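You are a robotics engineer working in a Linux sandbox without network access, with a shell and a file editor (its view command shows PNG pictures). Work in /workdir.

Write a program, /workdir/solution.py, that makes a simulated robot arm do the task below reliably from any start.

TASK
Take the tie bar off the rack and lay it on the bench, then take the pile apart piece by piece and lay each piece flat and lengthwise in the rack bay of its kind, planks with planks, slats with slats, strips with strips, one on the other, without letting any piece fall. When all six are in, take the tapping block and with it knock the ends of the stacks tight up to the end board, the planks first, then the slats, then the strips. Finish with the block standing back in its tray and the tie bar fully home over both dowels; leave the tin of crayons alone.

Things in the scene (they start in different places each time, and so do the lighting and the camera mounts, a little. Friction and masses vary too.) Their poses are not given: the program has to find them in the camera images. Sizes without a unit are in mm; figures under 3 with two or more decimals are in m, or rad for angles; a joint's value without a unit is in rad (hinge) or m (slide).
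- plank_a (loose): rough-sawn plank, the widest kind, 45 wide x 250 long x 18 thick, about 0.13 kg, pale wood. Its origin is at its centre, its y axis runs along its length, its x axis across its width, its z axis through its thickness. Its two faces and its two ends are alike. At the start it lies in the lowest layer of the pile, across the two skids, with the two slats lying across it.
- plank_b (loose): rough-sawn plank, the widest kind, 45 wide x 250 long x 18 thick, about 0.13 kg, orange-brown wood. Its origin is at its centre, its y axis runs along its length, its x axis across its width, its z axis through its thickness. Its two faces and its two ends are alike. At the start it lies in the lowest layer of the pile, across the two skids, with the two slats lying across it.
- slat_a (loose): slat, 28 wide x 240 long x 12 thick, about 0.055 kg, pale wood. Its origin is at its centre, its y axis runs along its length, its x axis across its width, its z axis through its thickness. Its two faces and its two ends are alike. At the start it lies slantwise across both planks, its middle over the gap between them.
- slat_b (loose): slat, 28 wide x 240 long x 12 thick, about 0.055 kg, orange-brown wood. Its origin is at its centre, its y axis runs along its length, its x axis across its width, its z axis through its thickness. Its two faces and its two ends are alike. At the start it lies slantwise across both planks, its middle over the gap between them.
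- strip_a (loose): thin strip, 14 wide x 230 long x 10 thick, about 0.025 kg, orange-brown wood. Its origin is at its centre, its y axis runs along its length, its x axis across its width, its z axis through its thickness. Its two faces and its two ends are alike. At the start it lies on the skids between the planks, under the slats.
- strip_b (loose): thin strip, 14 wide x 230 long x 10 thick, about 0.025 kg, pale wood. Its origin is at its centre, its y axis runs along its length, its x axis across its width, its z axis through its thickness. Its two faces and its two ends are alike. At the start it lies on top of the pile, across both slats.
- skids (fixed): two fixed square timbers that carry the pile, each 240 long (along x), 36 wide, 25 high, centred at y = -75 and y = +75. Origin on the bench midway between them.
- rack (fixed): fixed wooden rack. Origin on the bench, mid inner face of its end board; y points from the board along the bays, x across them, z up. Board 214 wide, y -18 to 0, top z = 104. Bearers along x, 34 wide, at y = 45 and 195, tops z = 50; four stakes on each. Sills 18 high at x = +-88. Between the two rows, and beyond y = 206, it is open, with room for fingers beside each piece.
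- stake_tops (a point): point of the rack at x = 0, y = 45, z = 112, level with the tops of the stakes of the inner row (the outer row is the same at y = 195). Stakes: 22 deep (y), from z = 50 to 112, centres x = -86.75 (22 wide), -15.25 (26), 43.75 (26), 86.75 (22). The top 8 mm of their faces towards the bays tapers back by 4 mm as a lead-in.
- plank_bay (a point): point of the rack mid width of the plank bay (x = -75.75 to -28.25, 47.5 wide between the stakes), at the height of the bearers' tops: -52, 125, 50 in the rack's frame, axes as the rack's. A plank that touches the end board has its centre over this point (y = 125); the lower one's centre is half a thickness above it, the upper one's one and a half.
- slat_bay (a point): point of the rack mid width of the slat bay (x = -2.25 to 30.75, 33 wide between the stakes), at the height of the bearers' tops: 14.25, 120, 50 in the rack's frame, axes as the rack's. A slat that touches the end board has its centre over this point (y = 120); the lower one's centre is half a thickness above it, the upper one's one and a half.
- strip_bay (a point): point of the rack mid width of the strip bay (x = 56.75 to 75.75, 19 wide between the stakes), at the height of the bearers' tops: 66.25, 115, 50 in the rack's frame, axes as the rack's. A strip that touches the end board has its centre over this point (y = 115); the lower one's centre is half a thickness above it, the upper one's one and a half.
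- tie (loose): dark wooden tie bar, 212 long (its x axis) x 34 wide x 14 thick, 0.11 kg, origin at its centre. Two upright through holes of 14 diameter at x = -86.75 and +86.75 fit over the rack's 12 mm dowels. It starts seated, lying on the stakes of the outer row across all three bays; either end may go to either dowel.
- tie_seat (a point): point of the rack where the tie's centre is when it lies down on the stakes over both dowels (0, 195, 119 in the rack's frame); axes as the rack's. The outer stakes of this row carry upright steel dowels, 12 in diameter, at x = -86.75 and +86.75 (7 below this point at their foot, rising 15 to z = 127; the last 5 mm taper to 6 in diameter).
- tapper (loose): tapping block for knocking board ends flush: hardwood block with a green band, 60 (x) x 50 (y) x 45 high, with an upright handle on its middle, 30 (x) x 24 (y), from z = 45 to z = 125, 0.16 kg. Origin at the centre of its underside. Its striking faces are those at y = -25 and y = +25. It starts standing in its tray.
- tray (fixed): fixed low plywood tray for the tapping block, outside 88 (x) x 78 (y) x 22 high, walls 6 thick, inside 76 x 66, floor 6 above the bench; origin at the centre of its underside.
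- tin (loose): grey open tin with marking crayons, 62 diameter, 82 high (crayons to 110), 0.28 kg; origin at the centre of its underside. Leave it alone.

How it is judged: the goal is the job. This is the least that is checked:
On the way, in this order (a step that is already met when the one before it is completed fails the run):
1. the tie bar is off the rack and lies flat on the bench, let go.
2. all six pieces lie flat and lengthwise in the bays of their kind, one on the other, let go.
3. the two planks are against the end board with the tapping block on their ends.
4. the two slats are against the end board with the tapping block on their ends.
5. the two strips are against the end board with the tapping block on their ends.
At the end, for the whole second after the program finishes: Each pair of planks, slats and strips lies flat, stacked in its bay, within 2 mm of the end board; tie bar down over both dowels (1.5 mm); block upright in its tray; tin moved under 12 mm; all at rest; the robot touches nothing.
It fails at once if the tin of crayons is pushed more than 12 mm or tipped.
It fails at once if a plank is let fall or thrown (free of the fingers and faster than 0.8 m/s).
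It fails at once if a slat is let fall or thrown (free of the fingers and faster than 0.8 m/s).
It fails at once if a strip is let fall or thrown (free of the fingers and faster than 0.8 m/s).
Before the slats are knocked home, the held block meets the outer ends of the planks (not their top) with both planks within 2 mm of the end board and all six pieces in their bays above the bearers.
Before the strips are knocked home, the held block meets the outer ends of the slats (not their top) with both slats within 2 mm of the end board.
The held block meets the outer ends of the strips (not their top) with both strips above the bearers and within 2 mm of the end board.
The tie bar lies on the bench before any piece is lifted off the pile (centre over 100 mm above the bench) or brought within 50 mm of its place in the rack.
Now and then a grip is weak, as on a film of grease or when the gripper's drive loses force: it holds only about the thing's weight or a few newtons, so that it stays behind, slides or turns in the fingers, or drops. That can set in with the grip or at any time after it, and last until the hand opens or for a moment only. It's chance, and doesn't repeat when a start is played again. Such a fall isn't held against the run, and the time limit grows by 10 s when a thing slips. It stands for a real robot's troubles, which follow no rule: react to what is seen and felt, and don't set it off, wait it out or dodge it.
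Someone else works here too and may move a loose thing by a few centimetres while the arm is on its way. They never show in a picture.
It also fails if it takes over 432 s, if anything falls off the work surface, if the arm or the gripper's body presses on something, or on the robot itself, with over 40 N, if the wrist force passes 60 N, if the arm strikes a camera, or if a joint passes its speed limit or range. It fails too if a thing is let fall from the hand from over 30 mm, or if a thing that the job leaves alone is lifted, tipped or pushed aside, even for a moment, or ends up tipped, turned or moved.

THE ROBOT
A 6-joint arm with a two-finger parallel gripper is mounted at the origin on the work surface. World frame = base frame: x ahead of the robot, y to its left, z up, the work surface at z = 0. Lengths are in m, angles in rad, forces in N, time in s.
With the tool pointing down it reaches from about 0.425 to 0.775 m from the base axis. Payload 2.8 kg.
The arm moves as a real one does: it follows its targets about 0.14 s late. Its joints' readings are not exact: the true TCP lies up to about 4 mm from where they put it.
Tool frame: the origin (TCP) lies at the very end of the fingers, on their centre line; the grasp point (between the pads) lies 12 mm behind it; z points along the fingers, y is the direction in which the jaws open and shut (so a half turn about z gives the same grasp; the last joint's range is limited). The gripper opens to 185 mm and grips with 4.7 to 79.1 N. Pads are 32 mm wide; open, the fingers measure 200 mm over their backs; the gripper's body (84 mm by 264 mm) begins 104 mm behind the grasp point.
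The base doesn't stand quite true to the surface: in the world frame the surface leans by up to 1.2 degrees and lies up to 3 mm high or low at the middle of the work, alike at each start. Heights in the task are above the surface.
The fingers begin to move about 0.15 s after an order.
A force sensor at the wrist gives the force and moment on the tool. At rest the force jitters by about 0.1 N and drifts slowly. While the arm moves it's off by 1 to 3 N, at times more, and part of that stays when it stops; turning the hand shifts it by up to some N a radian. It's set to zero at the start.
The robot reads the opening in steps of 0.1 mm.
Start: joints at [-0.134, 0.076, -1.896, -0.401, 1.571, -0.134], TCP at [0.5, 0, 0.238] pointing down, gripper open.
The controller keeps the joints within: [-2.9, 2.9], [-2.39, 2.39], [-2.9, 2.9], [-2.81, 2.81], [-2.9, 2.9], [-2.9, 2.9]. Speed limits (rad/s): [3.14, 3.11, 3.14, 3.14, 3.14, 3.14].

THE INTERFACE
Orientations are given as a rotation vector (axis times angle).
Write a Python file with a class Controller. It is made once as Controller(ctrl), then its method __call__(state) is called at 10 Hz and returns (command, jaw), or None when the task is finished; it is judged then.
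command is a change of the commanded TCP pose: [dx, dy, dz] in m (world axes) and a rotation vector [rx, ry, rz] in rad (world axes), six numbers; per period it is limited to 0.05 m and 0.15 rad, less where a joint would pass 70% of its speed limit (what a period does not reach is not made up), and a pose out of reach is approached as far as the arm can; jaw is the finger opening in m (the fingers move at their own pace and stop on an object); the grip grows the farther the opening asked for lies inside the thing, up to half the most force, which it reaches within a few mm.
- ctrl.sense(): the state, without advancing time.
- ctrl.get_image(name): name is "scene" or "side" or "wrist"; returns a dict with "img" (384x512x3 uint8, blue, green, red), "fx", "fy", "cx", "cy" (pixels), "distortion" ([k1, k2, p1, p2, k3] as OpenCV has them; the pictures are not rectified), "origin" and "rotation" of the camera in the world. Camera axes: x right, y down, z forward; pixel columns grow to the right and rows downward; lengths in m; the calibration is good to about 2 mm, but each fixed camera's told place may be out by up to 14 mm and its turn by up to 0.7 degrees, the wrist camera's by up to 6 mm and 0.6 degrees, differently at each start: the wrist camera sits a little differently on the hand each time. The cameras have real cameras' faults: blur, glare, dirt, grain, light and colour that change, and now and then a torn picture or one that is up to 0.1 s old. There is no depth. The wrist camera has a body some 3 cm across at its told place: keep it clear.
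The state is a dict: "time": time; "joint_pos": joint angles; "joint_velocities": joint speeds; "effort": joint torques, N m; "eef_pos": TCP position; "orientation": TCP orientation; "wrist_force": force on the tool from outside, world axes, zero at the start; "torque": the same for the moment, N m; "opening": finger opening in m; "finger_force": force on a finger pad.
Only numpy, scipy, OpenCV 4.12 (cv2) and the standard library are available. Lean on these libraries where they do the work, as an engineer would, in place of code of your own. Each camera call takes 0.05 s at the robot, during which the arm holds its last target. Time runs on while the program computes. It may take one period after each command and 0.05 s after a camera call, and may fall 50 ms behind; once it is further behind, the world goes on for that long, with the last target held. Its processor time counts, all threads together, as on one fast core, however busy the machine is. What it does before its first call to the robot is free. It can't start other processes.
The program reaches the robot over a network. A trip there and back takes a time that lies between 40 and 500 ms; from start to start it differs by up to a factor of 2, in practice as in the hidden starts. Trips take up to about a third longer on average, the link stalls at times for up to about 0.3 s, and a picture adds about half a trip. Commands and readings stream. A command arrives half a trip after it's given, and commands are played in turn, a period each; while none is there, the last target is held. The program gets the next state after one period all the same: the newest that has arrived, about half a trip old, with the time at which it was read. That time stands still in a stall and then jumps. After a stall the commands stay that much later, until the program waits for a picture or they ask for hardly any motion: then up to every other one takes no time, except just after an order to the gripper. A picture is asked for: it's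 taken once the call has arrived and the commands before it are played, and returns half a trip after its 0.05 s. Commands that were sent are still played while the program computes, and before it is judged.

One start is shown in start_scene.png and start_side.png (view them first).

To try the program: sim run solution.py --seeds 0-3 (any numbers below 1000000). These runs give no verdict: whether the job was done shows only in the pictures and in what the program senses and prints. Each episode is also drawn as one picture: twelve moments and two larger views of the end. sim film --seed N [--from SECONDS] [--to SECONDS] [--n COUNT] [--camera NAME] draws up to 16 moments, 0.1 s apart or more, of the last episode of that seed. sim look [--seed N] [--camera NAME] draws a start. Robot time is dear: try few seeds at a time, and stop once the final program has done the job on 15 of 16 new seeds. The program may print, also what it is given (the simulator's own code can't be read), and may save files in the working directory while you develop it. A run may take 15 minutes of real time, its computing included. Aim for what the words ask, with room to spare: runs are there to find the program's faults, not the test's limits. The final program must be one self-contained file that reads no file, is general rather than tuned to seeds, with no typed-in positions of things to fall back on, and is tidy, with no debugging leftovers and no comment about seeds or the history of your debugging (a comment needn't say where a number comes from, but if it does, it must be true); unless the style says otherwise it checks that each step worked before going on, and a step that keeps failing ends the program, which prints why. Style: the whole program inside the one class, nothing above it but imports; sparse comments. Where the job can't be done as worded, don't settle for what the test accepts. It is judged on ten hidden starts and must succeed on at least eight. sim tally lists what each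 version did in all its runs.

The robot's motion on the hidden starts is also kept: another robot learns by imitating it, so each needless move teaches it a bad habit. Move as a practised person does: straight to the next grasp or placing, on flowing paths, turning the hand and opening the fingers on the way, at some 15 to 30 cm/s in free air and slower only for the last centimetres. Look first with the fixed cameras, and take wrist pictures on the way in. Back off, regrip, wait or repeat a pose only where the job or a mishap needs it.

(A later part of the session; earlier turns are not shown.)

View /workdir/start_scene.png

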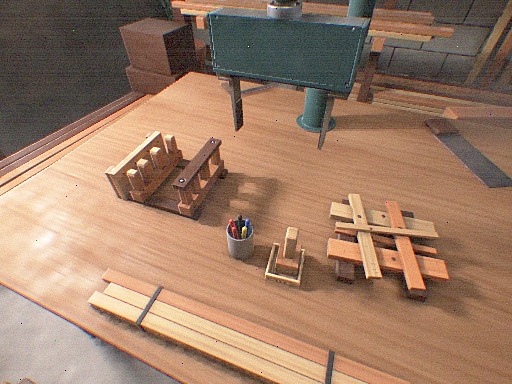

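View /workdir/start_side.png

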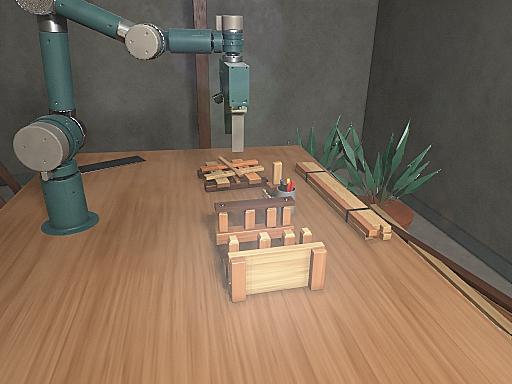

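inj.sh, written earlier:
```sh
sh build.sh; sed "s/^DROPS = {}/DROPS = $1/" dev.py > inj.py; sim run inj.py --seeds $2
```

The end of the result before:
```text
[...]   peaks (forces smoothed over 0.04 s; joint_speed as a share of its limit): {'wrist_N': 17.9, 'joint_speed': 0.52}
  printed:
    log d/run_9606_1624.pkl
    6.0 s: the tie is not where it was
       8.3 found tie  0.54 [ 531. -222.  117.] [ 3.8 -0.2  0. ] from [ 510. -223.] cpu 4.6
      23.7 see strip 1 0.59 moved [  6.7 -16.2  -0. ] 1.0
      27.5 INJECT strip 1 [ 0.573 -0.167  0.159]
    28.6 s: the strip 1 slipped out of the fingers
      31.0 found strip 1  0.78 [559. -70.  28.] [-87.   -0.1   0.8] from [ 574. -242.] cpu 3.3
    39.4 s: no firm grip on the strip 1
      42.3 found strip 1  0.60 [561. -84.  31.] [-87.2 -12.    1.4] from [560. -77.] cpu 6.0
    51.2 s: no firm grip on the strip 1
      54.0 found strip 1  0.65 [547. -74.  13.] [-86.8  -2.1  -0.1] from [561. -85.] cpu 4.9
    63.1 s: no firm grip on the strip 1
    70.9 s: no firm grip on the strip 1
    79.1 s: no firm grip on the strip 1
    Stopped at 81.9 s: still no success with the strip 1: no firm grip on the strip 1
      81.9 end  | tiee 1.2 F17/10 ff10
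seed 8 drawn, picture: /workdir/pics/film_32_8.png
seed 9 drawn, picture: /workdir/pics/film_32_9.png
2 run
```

```bash
cd /workdir && cat src/0head.py src/1vision.py
```

```bash
cd /workdir && cat src/2motion.py src/dev.py; cat inj.sh t4.py ov.py
```

```bash
cd /workdir && cat src/3job.py
```

```text
import itertools
from collections import deque
from types import SimpleNamespace

import cv2
import numpy as np
from scipy.ndimage import gaussian_filter1d
from scipy.spatial.transform import Rotation


class Controller:
    """Racks a pile of timber, knocks the stacks home and puts the tie bar back.

    Poses are 4x4 matrices in the frame of the bench. One Kalman filter holds the poses of the
    things, the cameras and the arm's base; pictures correct it through the edges of box models.
    Every long thing's x axis runs along its length. The job is a generator of commands.
    """

    class Stuck(Exception):
        """The job cannot go on."""

    class Mishap(Exception):
        """A step went wrong and can be tried again."""

    SIZE = {"plank": (.250, .045, .018), "slat": (.240, .028, .012), "strip": (.230, .014, .010),
            "tie": (.212, .034, .014)}
    BAY = {"plank": -.052, "slat": .01425, "strip": .06625}
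    PILE = {"strip 1": .060, "slat 1": .049, "slat 2": .049, "plank 1": .034, "plank 2": .034, "strip 2": .030}
    DOWN = np.diag([1., -1., -1., 1.])
    START = (.5, 0, .2385)
    HAND = ["left", "right", "body"]
    FAST, CARRY_HEIGHT, END_GAP = .28, .155, .008
    FIRM, LIGHT = .006, .0003
    SEAT = (0, .195, .119)
    AREA, AREA_REACH = (.58, 0.), (.2, .5)
    ANY_YAW = np.radians(np.arange(-90, 90, 3))
    COLOURS = np.array([[1 / 3, 1 / 3, 1 / 3], [-.8, 0, .8], [-.8, 1.6, -.8]], np.float32)
    RESTING = (.02, .02, .0002, .001, .001, .06)
    NUDGED = (.003, .003, .0002, .001, .001, .02)
    IN_BAY = (.003, .0015, .0002, .001, .001, .01)
    ASKEW = (.01, .01, .004, .04, .04, .05)
    SEATED = (.0006, .0006, .0002, .001, .001, .005)

    def __init__(self, ctrl):
        cv2.setNumThreads(1)
        self.ctrl = ctrl
        self.models = self.build_models()
        self.size = {}
        for name in ("tie", *self.PILE):
            self.turn_model(name, False)
        self.names = ["base", "wrist", "scene", *self.models]
        self.cov = np.eye(6 * len(self.names)) * 1e-10
        self.pose = {}
        self.held = None
        self.last_look = None
        self.put("base", np.eye(4), (.001, .001, .005, .012, .012, .001))
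        self.put("wrist", np.eye(4), (.0035,) * 3 + (.005,) * 3)
        self.put("scene", np.eye(4), (.008,) * 3 + (.007,) * 3)
        self.mount = None
        self.state = None
        self.target = self.frame(self.START) @ self.DOWN
        self.jaw = .185
        self.width = 0.
        self.zero = np.zeros(3)
        self.fallen = {}
        self.trail = deque(maxlen=3)
        self.knocked = []
        self.origin = self.place = None
        self.stacks = {kind: [] for kind in self.BAY}
        self.job = self.work()

    def __call__(self, state):
        self.state = state
        self.trail.append(state["eef_pos"])
        try:
            return next(self.job), self.jaw
        except StopIteration:
            return None
        except (self.Stuck, self.Mishap) as reason:
            print(f"Stopped at {self.state['time']:.1f} s: {reason}")
            return None

    # ---- geometry ----

    @staticmethod
    def frame(position=(0, 0, 0), yaw=0., rotvec=None):
        T = np.eye(4)
        T[:3, :3] = cv2.Rodrigues(np.array((0, 0, yaw) if rotvec is None else rotvec, float))[0]
        T[:3, 3] = position
        return T

    @staticmethod
    def yaw(T):
        return np.arctan2(T[1, 0], T[0, 0])

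    @staticmethod
    def wrap(angle, period=2 * np.pi):
        return (angle + period / 2) % period - period / 2

    @staticmethod
    def apply(T, points):
        return np.asarray(points) @ T[:3, :3].T + T[:3, 3]

    def reading(self, state):
        return self.frame(state["eef_pos"], rotvec=state["orientation"])

    @staticmethod
    def kind(name):
        return name.split()[0]

    @staticmethod
    def model(boxes, blind=(), lines=()):
        """Edge samples and occluders from boxes (x0, x1, y0, y1, z0, z1) and lines, given in mm."""
        rows, eye, edges = [], np.eye(3), []
        for box in boxes:
            box = np.reshape(box, (3, 2))
            size = box[:, 1] - box[:, 0]
            for k, i, j in itertools.product(range(3), (0, 1), (0, 1)):
                a, b = (k + 1) % 3, (k + 2) % 3
                start = box[k, 0] * eye[k] + box[a, i] * eye[a] + box[b, j] * eye[b]
                edges.append((start, start + size[k] * eye[k],
                              (1 - 2 * i) * size[a] * eye[a], (1 - 2 * j) * size[b] * eye[b]))
        edges += [(np.array(p), np.array(q), np.zeros(3), np.zeros(3)) for p, q in lines]
        for p, q, inward_a, inward_b in edges:
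            length = np.linalg.norm(q - p)
            n = max(1, round(length / 12))
            step = (q - p) * (length - 3) / length / n
            rows += [np.r_[(p + q) / 2 + (i - (n - 1) / 2) * step, step, inward_a, inward_b, 1000 * n]
                     for i in range(n)]
        rows = np.reshape(rows, (-1, 13)) / 1000
        return SimpleNamespace(vectors=rows[:, :12].reshape(-1, 4, 3), count=rows[:, 12],
                               boxes=np.reshape([*boxes, *blind], (-1, 3, 2)).astype(np.float32) / 1000)

    @staticmethod
    def circle(centre, radius, sides):
        angles = np.linspace(0, 2 * np.pi, sides + 1)
        return list(itertools.pairwise(centre + radius * np.c_[np.cos(angles), np.sin(angles), 0 * angles]))

    def build_models(self):
        stakes = [(-97.75, -75.75), (-28.25, -2.25), (30.75, 56.75), (75.75, 97.75)]
        rack = [(-107, 107, -18, 0, 0, 104), (-103, -73, 0, 228, 0, 18), (73, 103, 0, 228, 0, 18)]
        caps = []
        for y in (45, 195):
            rack += [(-107, 107, y - 17, y + 17, 18, 50)]
            rack += [(a, b, y - 11, y + 11, 50, 104) for a, b in stakes]
            caps += [(a + 2 * (a > -90), b - 2 * (b < 90), y - 11, y + 11, 104, 112) for a, b in stakes]
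        models = {
            "rack": self.model(rack, blind=caps),
            "skids": self.model([(-120, 120, y - 18, y + 18, 0, 25) for y in (-75, 75)]),
            "tray": self.model([(-44, 44, y - 3, y + 3, 0, 22) for y in (-36, 36)]
                               + [(x - 3, x + 3, -39, 39, 0, 22) for x in (-41, 41)]),
            "block": self.model([(-30, 30, -25, 25, 0, 45), (-14, 14, -11.3, 11.3, 45, 124)]),
            "tin": self.model([], blind=[(-31, 31, -13, 13, 0, 80), (-13, 13, -31, 31, 0, 80),
                                         (-22, 22, -22, 22, 0, 80), (-18, 18, -18, 18, 80, 110)],
                              lines=self.circle((0, 0, 0), 31.4, 16) + self.circle((0, 0, 82), 31.4, 16)),
            "body": self.model([], blind=[(-27, 27, -132, 132, -240, -135.3)],
                               lines=[((27, -80, -135.3), (27, 80, -135.3))]),
        }
        for name, s in (("left", 1), ("right", -1)):
            lines = [((-15, 0, -2.2), (15, 0, -2.2)), ((-15.4, .15 * s, -48), (-15.4, .15 * s, -5)),
                     ((15.4, 12.2 * s, -102), (15.4, 7.25 * s, -7))]
            blind = [(-15.4, 15.4, *sorted((.15 * s, 7.2 * s)), -135, -2.2),
                     (-15.4, 15.4, *sorted((2 * s, 9.4 * s)), -135, -50),
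                     (-20, 20, *sorted((2 * s, 45 * s)), -135, -116)]
            models[name] = self.model([], blind=blind, lines=lines)
        return models

    def turn_model(self, name, on_edge):
        """Model a long thing as lying flat or as standing on its edge."""
        length, width, thickness = self.SIZE[self.kind(name)]
        self.size[name] = (length, thickness, width) if on_edge else (length, width, thickness)
        holes = [e for x in (-86.75, 86.75) for e in self.circle((x, 0, 7), 7.3, 6) if name == "tie" and not on_edge]
        self.models[name] = self.model([np.outer(self.size[name], (-500, 500)).ravel()], lines=holes)

    def on_edge(self, name):
        return name in self.size and self.size[name][2] > self.size[name][1]

    # ---- the filter ----

    def slot(self, name):
        i = 6 * self.names.index(name)
        return slice(i, i + 6)

    def put(self, name, pose, sigma, on=None):
        """Set a pose afresh, on another thing if given; sigma is (x, y, z, roll, pitch, yaw) in its own axes."""
        s = self.slot(name)
        link = np.zeros((6, len(self.cov)))
        if on:
            R = pose[:3, :3].T
            link[:, self.slot(on)] = np.block([[R, R @ np.cross(pose[:3, 3], np.eye(3))], [0 * R, R]])
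            pose = self.pose[on] @ pose
        self.pose[name] = pose
        self.cov[s, :] = link @ self.cov
        self.cov[:, s] = self.cov @ link.T
        self.cov[s, s] += np.diag(np.square(sigma))

    def snapshot(self):
        return dict(self.pose), self.cov.copy()

    def restore(self, snapshot):
        self.pose, self.cov = dict(snapshot[0]), snapshot[1].copy()

    def make_view(self, camera, picture, state):
        tool, opening = self.reading(state), state["opening"]
        K = np.array([[picture["fx"], 0, picture["cx"]], [0, picture["fy"], picture["cy"]], [0, 0, 1]])
        image = picture["img"]
        if np.any(picture["distortion"]):
            image = cv2.undistort(image, K, np.array(picture["distortion"], float))
        image = cv2.GaussianBlur(image.astype(np.float32), (0, 0), .7)
        told = self.frame(picture["origin"], rotvec=picture["rotation"])
        if camera == "wrist":
            tool = told @ np.linalg.inv(self.mount)
            self.allow_for_arm_error(tool)
        return SimpleNamespace(camera=camera, K=K, told=told, tool=tool, opening=opening, held=self.held,
                               raw=image, image=self.even_contrast(cv2.transform(image, self.COLOURS)))

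    @staticmethod
    def even_contrast(image):
        """Scale a picture so that a just clear edge is a step of 1, in shade and in glare alike."""
        small = cv2.resize(image, (128, 96), interpolation=cv2.INTER_AREA)
        mean = cv2.GaussianBlur(small, (0, 0), 2.5)
        steps = np.dstack([image[3::4, 2::4] - image[1::4, 2::4], image[2::4, 3::4] - image[2::4, 1::4]])
        grain = cv2.medianBlur(np.uint8(np.minimum(8 * np.linalg.norm(steps, axis=2), 255)), 13) / np.float32(8)
        unit = np.clip(cv2.GaussianBlur(2 * grain, (0, 0), 2), 2, .06 * (mean[..., 0] + 25))
        return (image - cv2.resize(cv2.GaussianBlur(mean, (0, 0), 4), (512, 384))) / cv2.resize(unit, (512, 384))[..., None]

    def allow_for_arm_error(self, tool):
        """The error of the joint readings changes as the hand travels."""
        travel = 0. if self.last_look is None else np.linalg.norm(tool[:3, 3] - self.last_look)
        self.last_look = tool[:3, 3]
        sigma = np.array([4, 4, 2, 2, 2, 4]) * 1e-4 + travel * np.array([4, 4, .6, .5, .5, 2.5]) * 1e-3
        G = np.eye(6)
        G[:3, 3:] = np.cross(np.eye(3), tool[:3, 3])
        self.cov[:6, :6] += G @ np.diag(sigma ** 2) @ G.T

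    def camera_pose(self, view):
        return self.pose["base"] @ view.told @ self.pose[view.camera]

    def on_hand(self, view, name):
        return name in ("body", "left", "right", view.held)

    def placed(self, view, name):
        if not self.on_hand(view, name):
            return self.pose[name]
        side = {"left": .5, "right": -.5}.get(name, 0)
        local = self.pose[name] if name == view.held else self.frame((0, side * view.opening, 0))
        return self.pose["base"] @ view.tool @ local

    def project(self, view, points):
        p = self.apply(np.linalg.inv(self.camera_pose(view)), points) @ view.K.T
        return p[..., :2] / np.maximum(p[..., 2:], .01)

    def hidden(self, view, points, names):
        eye = self.camera_pose(view)[:3, 3]
        result = np.zeros(len(points), bool)
        for name in names:
            inverse = np.linalg.inv(self.placed(view, name))
            origin = self.apply(inverse, eye).astype(np.float32)
            scale = (1 / (self.apply(inverse, points) - origin + 1e-9)).T.astype(np.float32)
            boxes = self.models[name].boxes + np.float32([.0003, -.0003]) - origin[:, None]
            a, b = boxes[:, :, 0, None] * scale, boxes[:, :, 1, None] * scale
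            near, far = np.minimum(a, b).max(1), np.maximum(a, b).min(1)
            result |= ((near < far) & (near < .999) & (far > 0)).any(0)
        return result

    def bodies(self):
        return [n for n in self.models if n in self.pose or n in ("body", "left", "right")]

    def visible_edges(self, view, names):
        eye = self.camera_pose(view)[:3, 3]
        vectors, points = [], []
        for name in names:
            T = self.placed(view, name)
            vectors.append(self.models[name].vectors @ T[:3, :3].T)
            points.append(vectors[-1][:, 0] + T[:3, 3])
        owner = np.repeat(np.arange(len(names)), [len(p) for p in points])
        vectors, points = np.concatenate(vectors), np.concatenate(points)
        local = np.concatenate([self.models[n].vectors[:, 0] for n in names])
        count = np.concatenate([self.models[n].count for n in names])
        uv = self.project(view, points)
        along, across_a, across_b = (self.project(view, points + vectors[:, k]) - uv for k in (1, 2, 3))
        length = np.linalg.norm(along, axis=1) + 1e-9
        normal = along[:, ::-1] * (1, -1) / length[:, None]
        facing = np.einsum("nkj,nj->nk", vectors[:, 2:], eye - points) <= 0
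        face = np.abs(np.c_[(across_b * normal).sum(1), (across_a * normal).sum(1)])
        face = np.where(facing & (face > 0), face, 9).min(1)
        keep = facing.any(1) & (length > 2) & ((uv > 4) & (uv < (507, 379))).all(1)
        keep[keep] = ~self.hidden(view, points[keep], self.bodies())
        # The two edges of a face seen nearly edge-on blur into one.
        doubt = .5 * face * np.exp(-(face / 3) ** 4)
        variance = .3 ** 2 + count * (.25 ** 2 + doubt ** 2)
        return SimpleNamespace(owner=owner[keep], local=local[keep], uv=uv[keep], along=along[keep],
                               normal=normal[keep], variance=variance[keep], weight=count[keep] ** -.5)

    @staticmethod
    def contrast(view, edges, reach):
        """Colour step across each edge sample, at offsets from -reach to reach pixels."""
        offsets = np.arange(-reach - 1, reach + 2)[None, :, None] * edges.normal[:, None]
        profile = 0
        for t in (-.375, -.125, .125, .375):
            where = (edges.uv + t * edges.along)[:, None] + offsets
            profile = profile + cv2.remap(view.image, where.astype(np.float32), None, cv2.INTER_CUBIC,
                                          borderMode=cv2.BORDER_REPLICATE) / 4
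        return np.linalg.norm(profile[:, 2:] - profile[:, :-2], axis=2)

    def best_shift(self, view, edges, reach):
        step = self.contrast(view, edges, int(1.5 * reach) + 1)
        step = step / (step + 2)
        shifts = np.mgrid[-reach:reach + 1, -reach:reach + 1].reshape(2, -1)
        columns = np.rint(edges.normal @ shifts).astype(int) + step.shape[1] // 2
        return shifts[:, np.take_along_axis(step, columns, 1).sum(0).argmax()]
< truncated lines 312-397 >
...=()):
        """The work area from above in 4 mm cells, and the cells' places."""
        layer, projection = self.layer(view, cv2.transform(np.log(view.raw + 25), self.COLOURS), height, ignore)
        corner = np.subtract(self.AREA, self.AREA_REACH)
        shape = np.rint(np.divide(self.AREA_REACH, .002)).astype(int)
        plane = self.frame((*corner, height))[:, [0, 1, 3]] * (.004, .004, 1)
        top = cv2.warpPerspective(layer, projection @ plane, tuple(shape),
                                  flags=cv2.INTER_LINEAR | cv2.WARP_INVERSE_MAP)
        return top, corner + .004 * np.dstack(np.meshgrid(*map(np.arange, shape)))

    def rectangles(self, views, size, height, centre, reach, yaws, ignore=(), count=4):
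        """Likeliest level rectangles of a size at a height, as (score, x, y, yaw)."""
        cell = .002 if max(reach) < .08 else .003 if max(reach) < .3 else .004
        length, width = size[0] / cell, size[1] / cell
        layers = [self.layer(view, view.image, height, ignore) for view in views]

        def slide(image, du, dv):
            return cv2.warpAffine(image, np.array([[1, 0, du], [0, 1, dv]], float), image.shape[::-1])

        def clarity(image, dx, dy, window):
            step = cv2.blur(cv2.Sobel(image, -1, dx, dy, ksize=1), window)
            step = np.sqrt(cv2.transform(step * step, np.float32([[1, 1, 1, 0]])))
            return .4 + image[..., 3] * (step / (step + 2) - .4)

        found = []
        for yaw in yaws:
            c, s = abs(np.cos(yaw)), abs(np.sin(yaw))
            half = np.array([c * reach[0] + s * reach[1], s * reach[0] + c * reach[1]])
            half = (np.minimum(half, max(reach)) / cell).astype(int)
            pad = np.array([length / 2 + 3, width / 2 + 3], int)
            plane = self.frame((*centre[:2], height), yaw) @ self.frame((*(-(half + pad) * cell), 0))
            plane = plane[:, [0, 1, 3]] * (cell, cell, 1)
            score = 0
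            for layer, projection in layers:
                top = cv2.warpPerspective(layer, projection @ plane, tuple(2 * (half + pad) + 1),
                                          flags=cv2.INTER_LINEAR | cv2.WARP_INVERSE_MAP)
                sides = cv2.blur(clarity(top, 0, 1, (7, 1)), (int(length) | 1, 1))
                ends = clarity(top, 1, 0, (1, int(width - 1) | 1))
                share = max(.3, width / length)
                score = score + (np.sqrt(slide(sides, 0, width / 2) * slide(sides, 0, -width / 2))
                                 + share / 2 * (slide(ends, length / 2, 0) + slide(ends, -length / 2, 0))
                                 - .6 * cv2.blur(sides, (1, max(1, int(width - .012 / cell) | 1))))
            score = score[pad[1]:-pad[1], pad[0]:-pad[0]] / len(views)
            v, u = np.nonzero(score >= cv2.dilate(score, np.ones((9, 15))))
            for k in np.argsort(-score[v, u])[:count]:
                found.append((score[v[k], u[k]], *(plane @ (u[k] + pad[0], v[k] + pad[1], 1))[:2], yaw))
        best = []
        for f in sorted(found, reverse=True):
            if len(best) < count and all(np.hypot(f[1] - b[1], f[2] - b[2]) > .012
                                         or abs(self.wrap(f[3] - b[3], np.pi)) > .2 for b in best):
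                best.append(f)
        return best

    def choose(self, views, names, options, reach=0, floor=0., known=None):
        """Try each way of placing things, keep the one that the pictures bear out best, and return its score."""
        before = self.snapshot()
        best = floor, before
        for option in options:
            for placing in option:
                self.put(*placing)
            score = np.mean(list(self.fit(views, names, reach, known).values()))
            if score > best[0]:
                best = score, self.snapshot()
            self.restore(before)
        self.restore(best[1])
        return 0. if best[1] is before else best[0]

    def refit(self, views, name, reach, floor=0.):
        """Fit from a few turns and all shifts, for things whose close parallel edges are easily mixed up."""
        options = [[(name, self.pose[name] @ self.frame(yaw=turn), self.RESTING)] for turn in (0, -.07, .07)]
        return self.choose(views, [name], options, reach, floor)

    def find_rack(self, scene):
        for _, x, y, yaw in self.rectangles([scene], self.SIZE["tie"], .126, self.AREA, self.AREA_REACH,
                                            self.ANY_YAW, count=20):
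            racks = [self.frame((x, y, 0), yaw + turn) @ self.frame((0, -self.SEAT[1], 0)) for turn in (0, np.pi)]
            options = [[("rack", T, self.RESTING), ("tie", self.frame(self.SEAT), self.SEATED, "rack")] for T in racks]
            if score := self.choose([scene], ["rack"], options, 3, .48):
                return score
        return 0.

    def find_tin(self, views):
        """The tin is the one bluish thing among all the wood; its axis is within that outline at every height."""
        bluish = outline = 0
        disc = cv2.getStructuringElement(cv2.MORPH_ELLIPSE, (15, 15)).astype(np.float32)
        for view, height in itertools.product(views, (0, .04, .08)):
            top, places = self.plan_view(view, height)
            blue = (cv2.blur(top[..., 1], (45, 45)) - top[..., 1]) * top[..., 3]
            bluish = bluish + cv2.GaussianBlur(blue, (0, 0), 5)
            outline = outline + cv2.filter2D(np.clip(np.abs(blue), .08, .2), -1, disc)
        outline[np.linalg.norm(places - places.reshape(-1, 2)[bluish.argmax()], axis=2) > .03] = 0
        self.put("tin", self.frame((*places.reshape(-1, 2)[outline.argmax()], 0)), self.RESTING)
        self.fit(views, ["tin"], 3)

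    def find_pile(self, views):
        """The pile is where, away from the rack, the most edges crowd together."""
        total = 0
        for view in views:
            top, places = self.plan_view(view, .045, ["tin"])
            step = np.linalg.norm(np.gradient(top[..., :3], axis=(0, 1)), axis=(0, 3))
            total = total + cv2.GaussianBlur(top[..., 3] * step ** 2 / (step ** 2 + .01), (0, 0), 18)
        rack = self.apply(self.pose["rack"], (0, .1, 0))[:2]
        total[np.linalg.norm(places - rack, axis=2) < .3] = 0
        centre, scores = places.reshape(-1, 2)[total.argmax()], {}
        for name, height in list(self.PILE.items())[:5]:
            size = self.size[name]
            if name.endswith("1"):
                found = self.rectangles(views, size, height + size[2] / 2, centre, (.1, .1), self.ANY_YAW,
                                        list(scores), count=5)
            else:
                twin = self.pose[name.replace("2", "1")]
                found = [f for f in found if abs(np.subtract(f[1:3], twin[:2, 3]) @ twin[:2, 1]) > size[1]
                         and abs(self.wrap(f[3] - self.yaw(twin), np.pi)) < .6]
            scores[name] = self.choose(views, [name], [[(name, self.frame((x, y, height), yaw), self.RESTING)]
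                                                       for _, x, y, yaw in found[:2]])
        if min(scores.values()) > 0:
            middle = (self.pose["plank 1"][:2, 3] + self.pose["plank 2"][:2, 3]) / 2
            across = self.yaw(self.pose["plank 1"]) + np.pi / 2
            self.put("skids", self.frame((*middle, 0), across), self.RESTING)
            self.refit(views, "skids", 5)
        return scores

    def find_tray(self, views):
        options = [[("tray", self.frame((x, y, 0), yaw + turn), self.RESTING),
                    ("block", self.frame((0, 0, .006)), (.004, .004, .0002, .001, .001, .06), "tray")]
                   for _, x, y, yaw in self.rectangles(views, (.088, .078), .022, self.AREA, self.AREA_REACH,
                                                       self.ANY_YAW[::2], self.others(), count=3)
                   for turn in (0, np.pi / 2)]
        return self.choose(views, ["tray", "block"], options, 4)

    def footprint(self, points, names):
        """Per box of the named things: its distance from each point as seen from above, and its top there."""
        gaps, tops = [], []
        for name in names:
            T, boxes = self.pose[name], self.models[name].boxes
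            flat = np.c_[points[:, :2], np.full(len(points), T[2, 3])]
            for box in boxes:
                up = np.abs(T[2, :3]).argmax()
                across = np.arange(3) != up
                local = self.apply(np.linalg.inv(T), flat)
                nearest = np.clip(local, box[:, 0], box[:, 1])
                gaps.append(np.linalg.norm((local - nearest)[:, across], axis=1))
                nearest[:, up] = box[up, int(T[2, up] > 0)]
                tops.append(self.apply(T, nearest)[:, 2])
        return np.array(gaps), np.array(tops)

    def others(self, *names):
        return [n for n in self.models if n in self.pose and n not in (*names, self.held)]

    def height_under(self, points, names, margin):
        gaps, tops = self.footprint(points, names)
        return (tops * (gaps <= margin)).max(0)

    def room(self, points, names, above=0.):
        gaps, tops = self.footprint(points, names)
        return np.where(tops > above, gaps, 1).min(0)

    def lying(self, name, x, y, yaw):
        """How a long thing comes to rest over a point: on the upper hull of what is beneath it."""
        length, width, thickness = self.size[name]
        level = self.frame((x, y, 0), yaw)
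        s = np.linspace(-length / 2, length / 2, 40)
        floor = self.height_under(self.apply(level, np.outer(s, (1, 0, 0))), self.others(name), width / 2 - .002)
        slopes = np.linspace(-.6, .6, 121)
        heights = (floor - np.outer(slopes, s)).max(1)
        k = (heights + 1e-4 * np.abs(slopes)).argmin()
        return level @ self.frame((0, 0, heights[k]), rotvec=(0, -np.arctan(slopes[k]), 0)) @ self.frame((0, 0, thickness / 2))

    def headroom(self, name, pose):
        """Least height of a long thing over what is beneath it: none if it rests there, negative if it is inside."""
        length, width, thickness = self.size[name]
        underside = self.apply(pose, [(x, 0, -thickness / 2) for x in np.linspace(-.45, .45, 19) * length])
        return (underside[:, 2] - self.height_under(underside, self.others(name), width / 2 - .005)).min()

    def other_edges(self, views, name):
        """The edges that the pictures would show without a thing, which is forgotten."""
        self.pose.pop(name, None)
        return {view.camera: self.visible_edges(view, self.bodies()) for view in views}

    def relocate(self, view, name):
        """Find a level thing afresh near its last place, since someone may have moved it."""
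        T = self.pose[name]
        before = self.snapshot()
        known = self.other_edges([view], name)
        score = self.choose([view], [name], [[(name, T, self.RESTING)]], 2, .28, known)
        unmoved = self.snapshot()
        self.restore(before)
        if name == "block":
            found = self.rectangles([view], (.030, .024), T[2, 3] + .125, T[:2, 3], (.05, .05),
                                    self.yaw(T) + np.radians(np.arange(-24, 25, 4)))
            poses = [self.frame((x, y, T[2, 3]), yaw) for _, x, y, yaw in found]
        else:
            size = self.size[name]
            found = self.rectangles([view], size, T[2, 3] + size[2] / 2, T[:2, 3], (.06, .06),
                                    self.yaw(T) + np.radians(np.arange(-30, 31, 2)))
            poses = [self.frame((x, y, T[2, 3]), yaw) for merit, x, y, yaw in found if merit > found[0][0] - .15]
            poses = [p for p in poses if self.headroom(name, p) > -.007]
        moved = self.choose([view], [name], [[(name, p, self.RESTING)] for p in poses], 0, max(score + .05, .35), known)
        if score and not moved:
            self.restore(unmoved)
        return max(score, moved)

    def polish(self, views, name, known, floor):
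        """Try other heights, slopes and rolls about the pose of a thing that lies askew."""
        def option(pose):
            return [(name, pose, self.ASKEW)]

        score = self.choose(views, [name], [option(self.pose[name])], 2, 0, known)
        for _ in range(2):
            start = score
            for stage in range(2):
                T = self.pose[name]
                sight = T[:3, 3] - self.camera_pose(views[0])[:3, 3]
                if stage == 0:
                    poses = [self.frame(sight / sight[2] * dz) @ T @ self.frame(rotvec=(0, slope, 0))
                             for dz in (-.014, -.007, 0, .007, .014) for slope in (-.06, 0, .06)]
                else:
                    poses = [T @ self.frame((x, 0, 0), rotvec=(roll, 0, 0)) for x in (-.008, 0, .008) for roll in (-.25, 0, .25)]
                poses = [p for p in poses if self.headroom(name, p) > -.008]
                score = max(score, self.choose(views, [name], map(option, poses), 0, score + .015, known))
            if score == start:
                break
        return score if score > floor else 0.

    def find_block(self, views, centre):
        known = self.other_edges(views, "block")
        found = self.rectangles(views, (.028, .022), .127, centre, (.12, .12), self.ANY_YAW[::4], count=8)
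        options = [[("block", self.frame((x, y, .003), yaw), self.ASKEW)] for _, x, y, yaw in found]
        return self.choose(views, ["block"], options, 2, .33, known)

    def find_fallen(self, views, name, centre, yaws):
        """Find a long thing, flat or on edge, level or leaning, by edges that nothing else explains."""
        known = self.other_edges(views, name)
        eye = self.camera_pose(views[0])[:3, 3]
        before = self.snapshot()
        best = 0., False, before
        for on_edge in (False, True):
            self.turn_model(name, on_edge)
            size, poses = self.size[name], []
            for top in np.add((0, .035, .07, .112), size[2]):
                for _, x, y, yaw in self.rectangles(views[:1], size, top, centre, (.15, .15), yaws, count=7):
                    sight = np.array([x, y, top]) - eye
                    pose = level = self.frame((x, y, top - size[2] / 2), yaw)
                    for _ in range(2):
                        pose = self.lying(name, *(eye + sight * (pose[2, 3] + size[2] / 2 - eye[2]) / sight[2])[:2], yaw)
                    for p in (pose, level):
                        ends = self.apply(p, [(-.1, 0, 0), (.1, 0, 0)])
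                        if self.headroom(name, p) > -.007 and all(np.abs(ends - e).max() > .005 for _, e in poses):
                            poses.append((p, ends))
            if self.choose(views, [name], [[(name, p, self.ASKEW)] for p, _ in poses], 2, .15, known):
                score = self.polish(views, name, known, .38) - .04 * on_edge
                if score > best[0]:
                    best = score, on_edge, self.snapshot()
            self.restore(before)
            if best[0] > .72:
                break
        self.turn_model(name, best[1])
        self.restore(best[2])
        return best[0]
```

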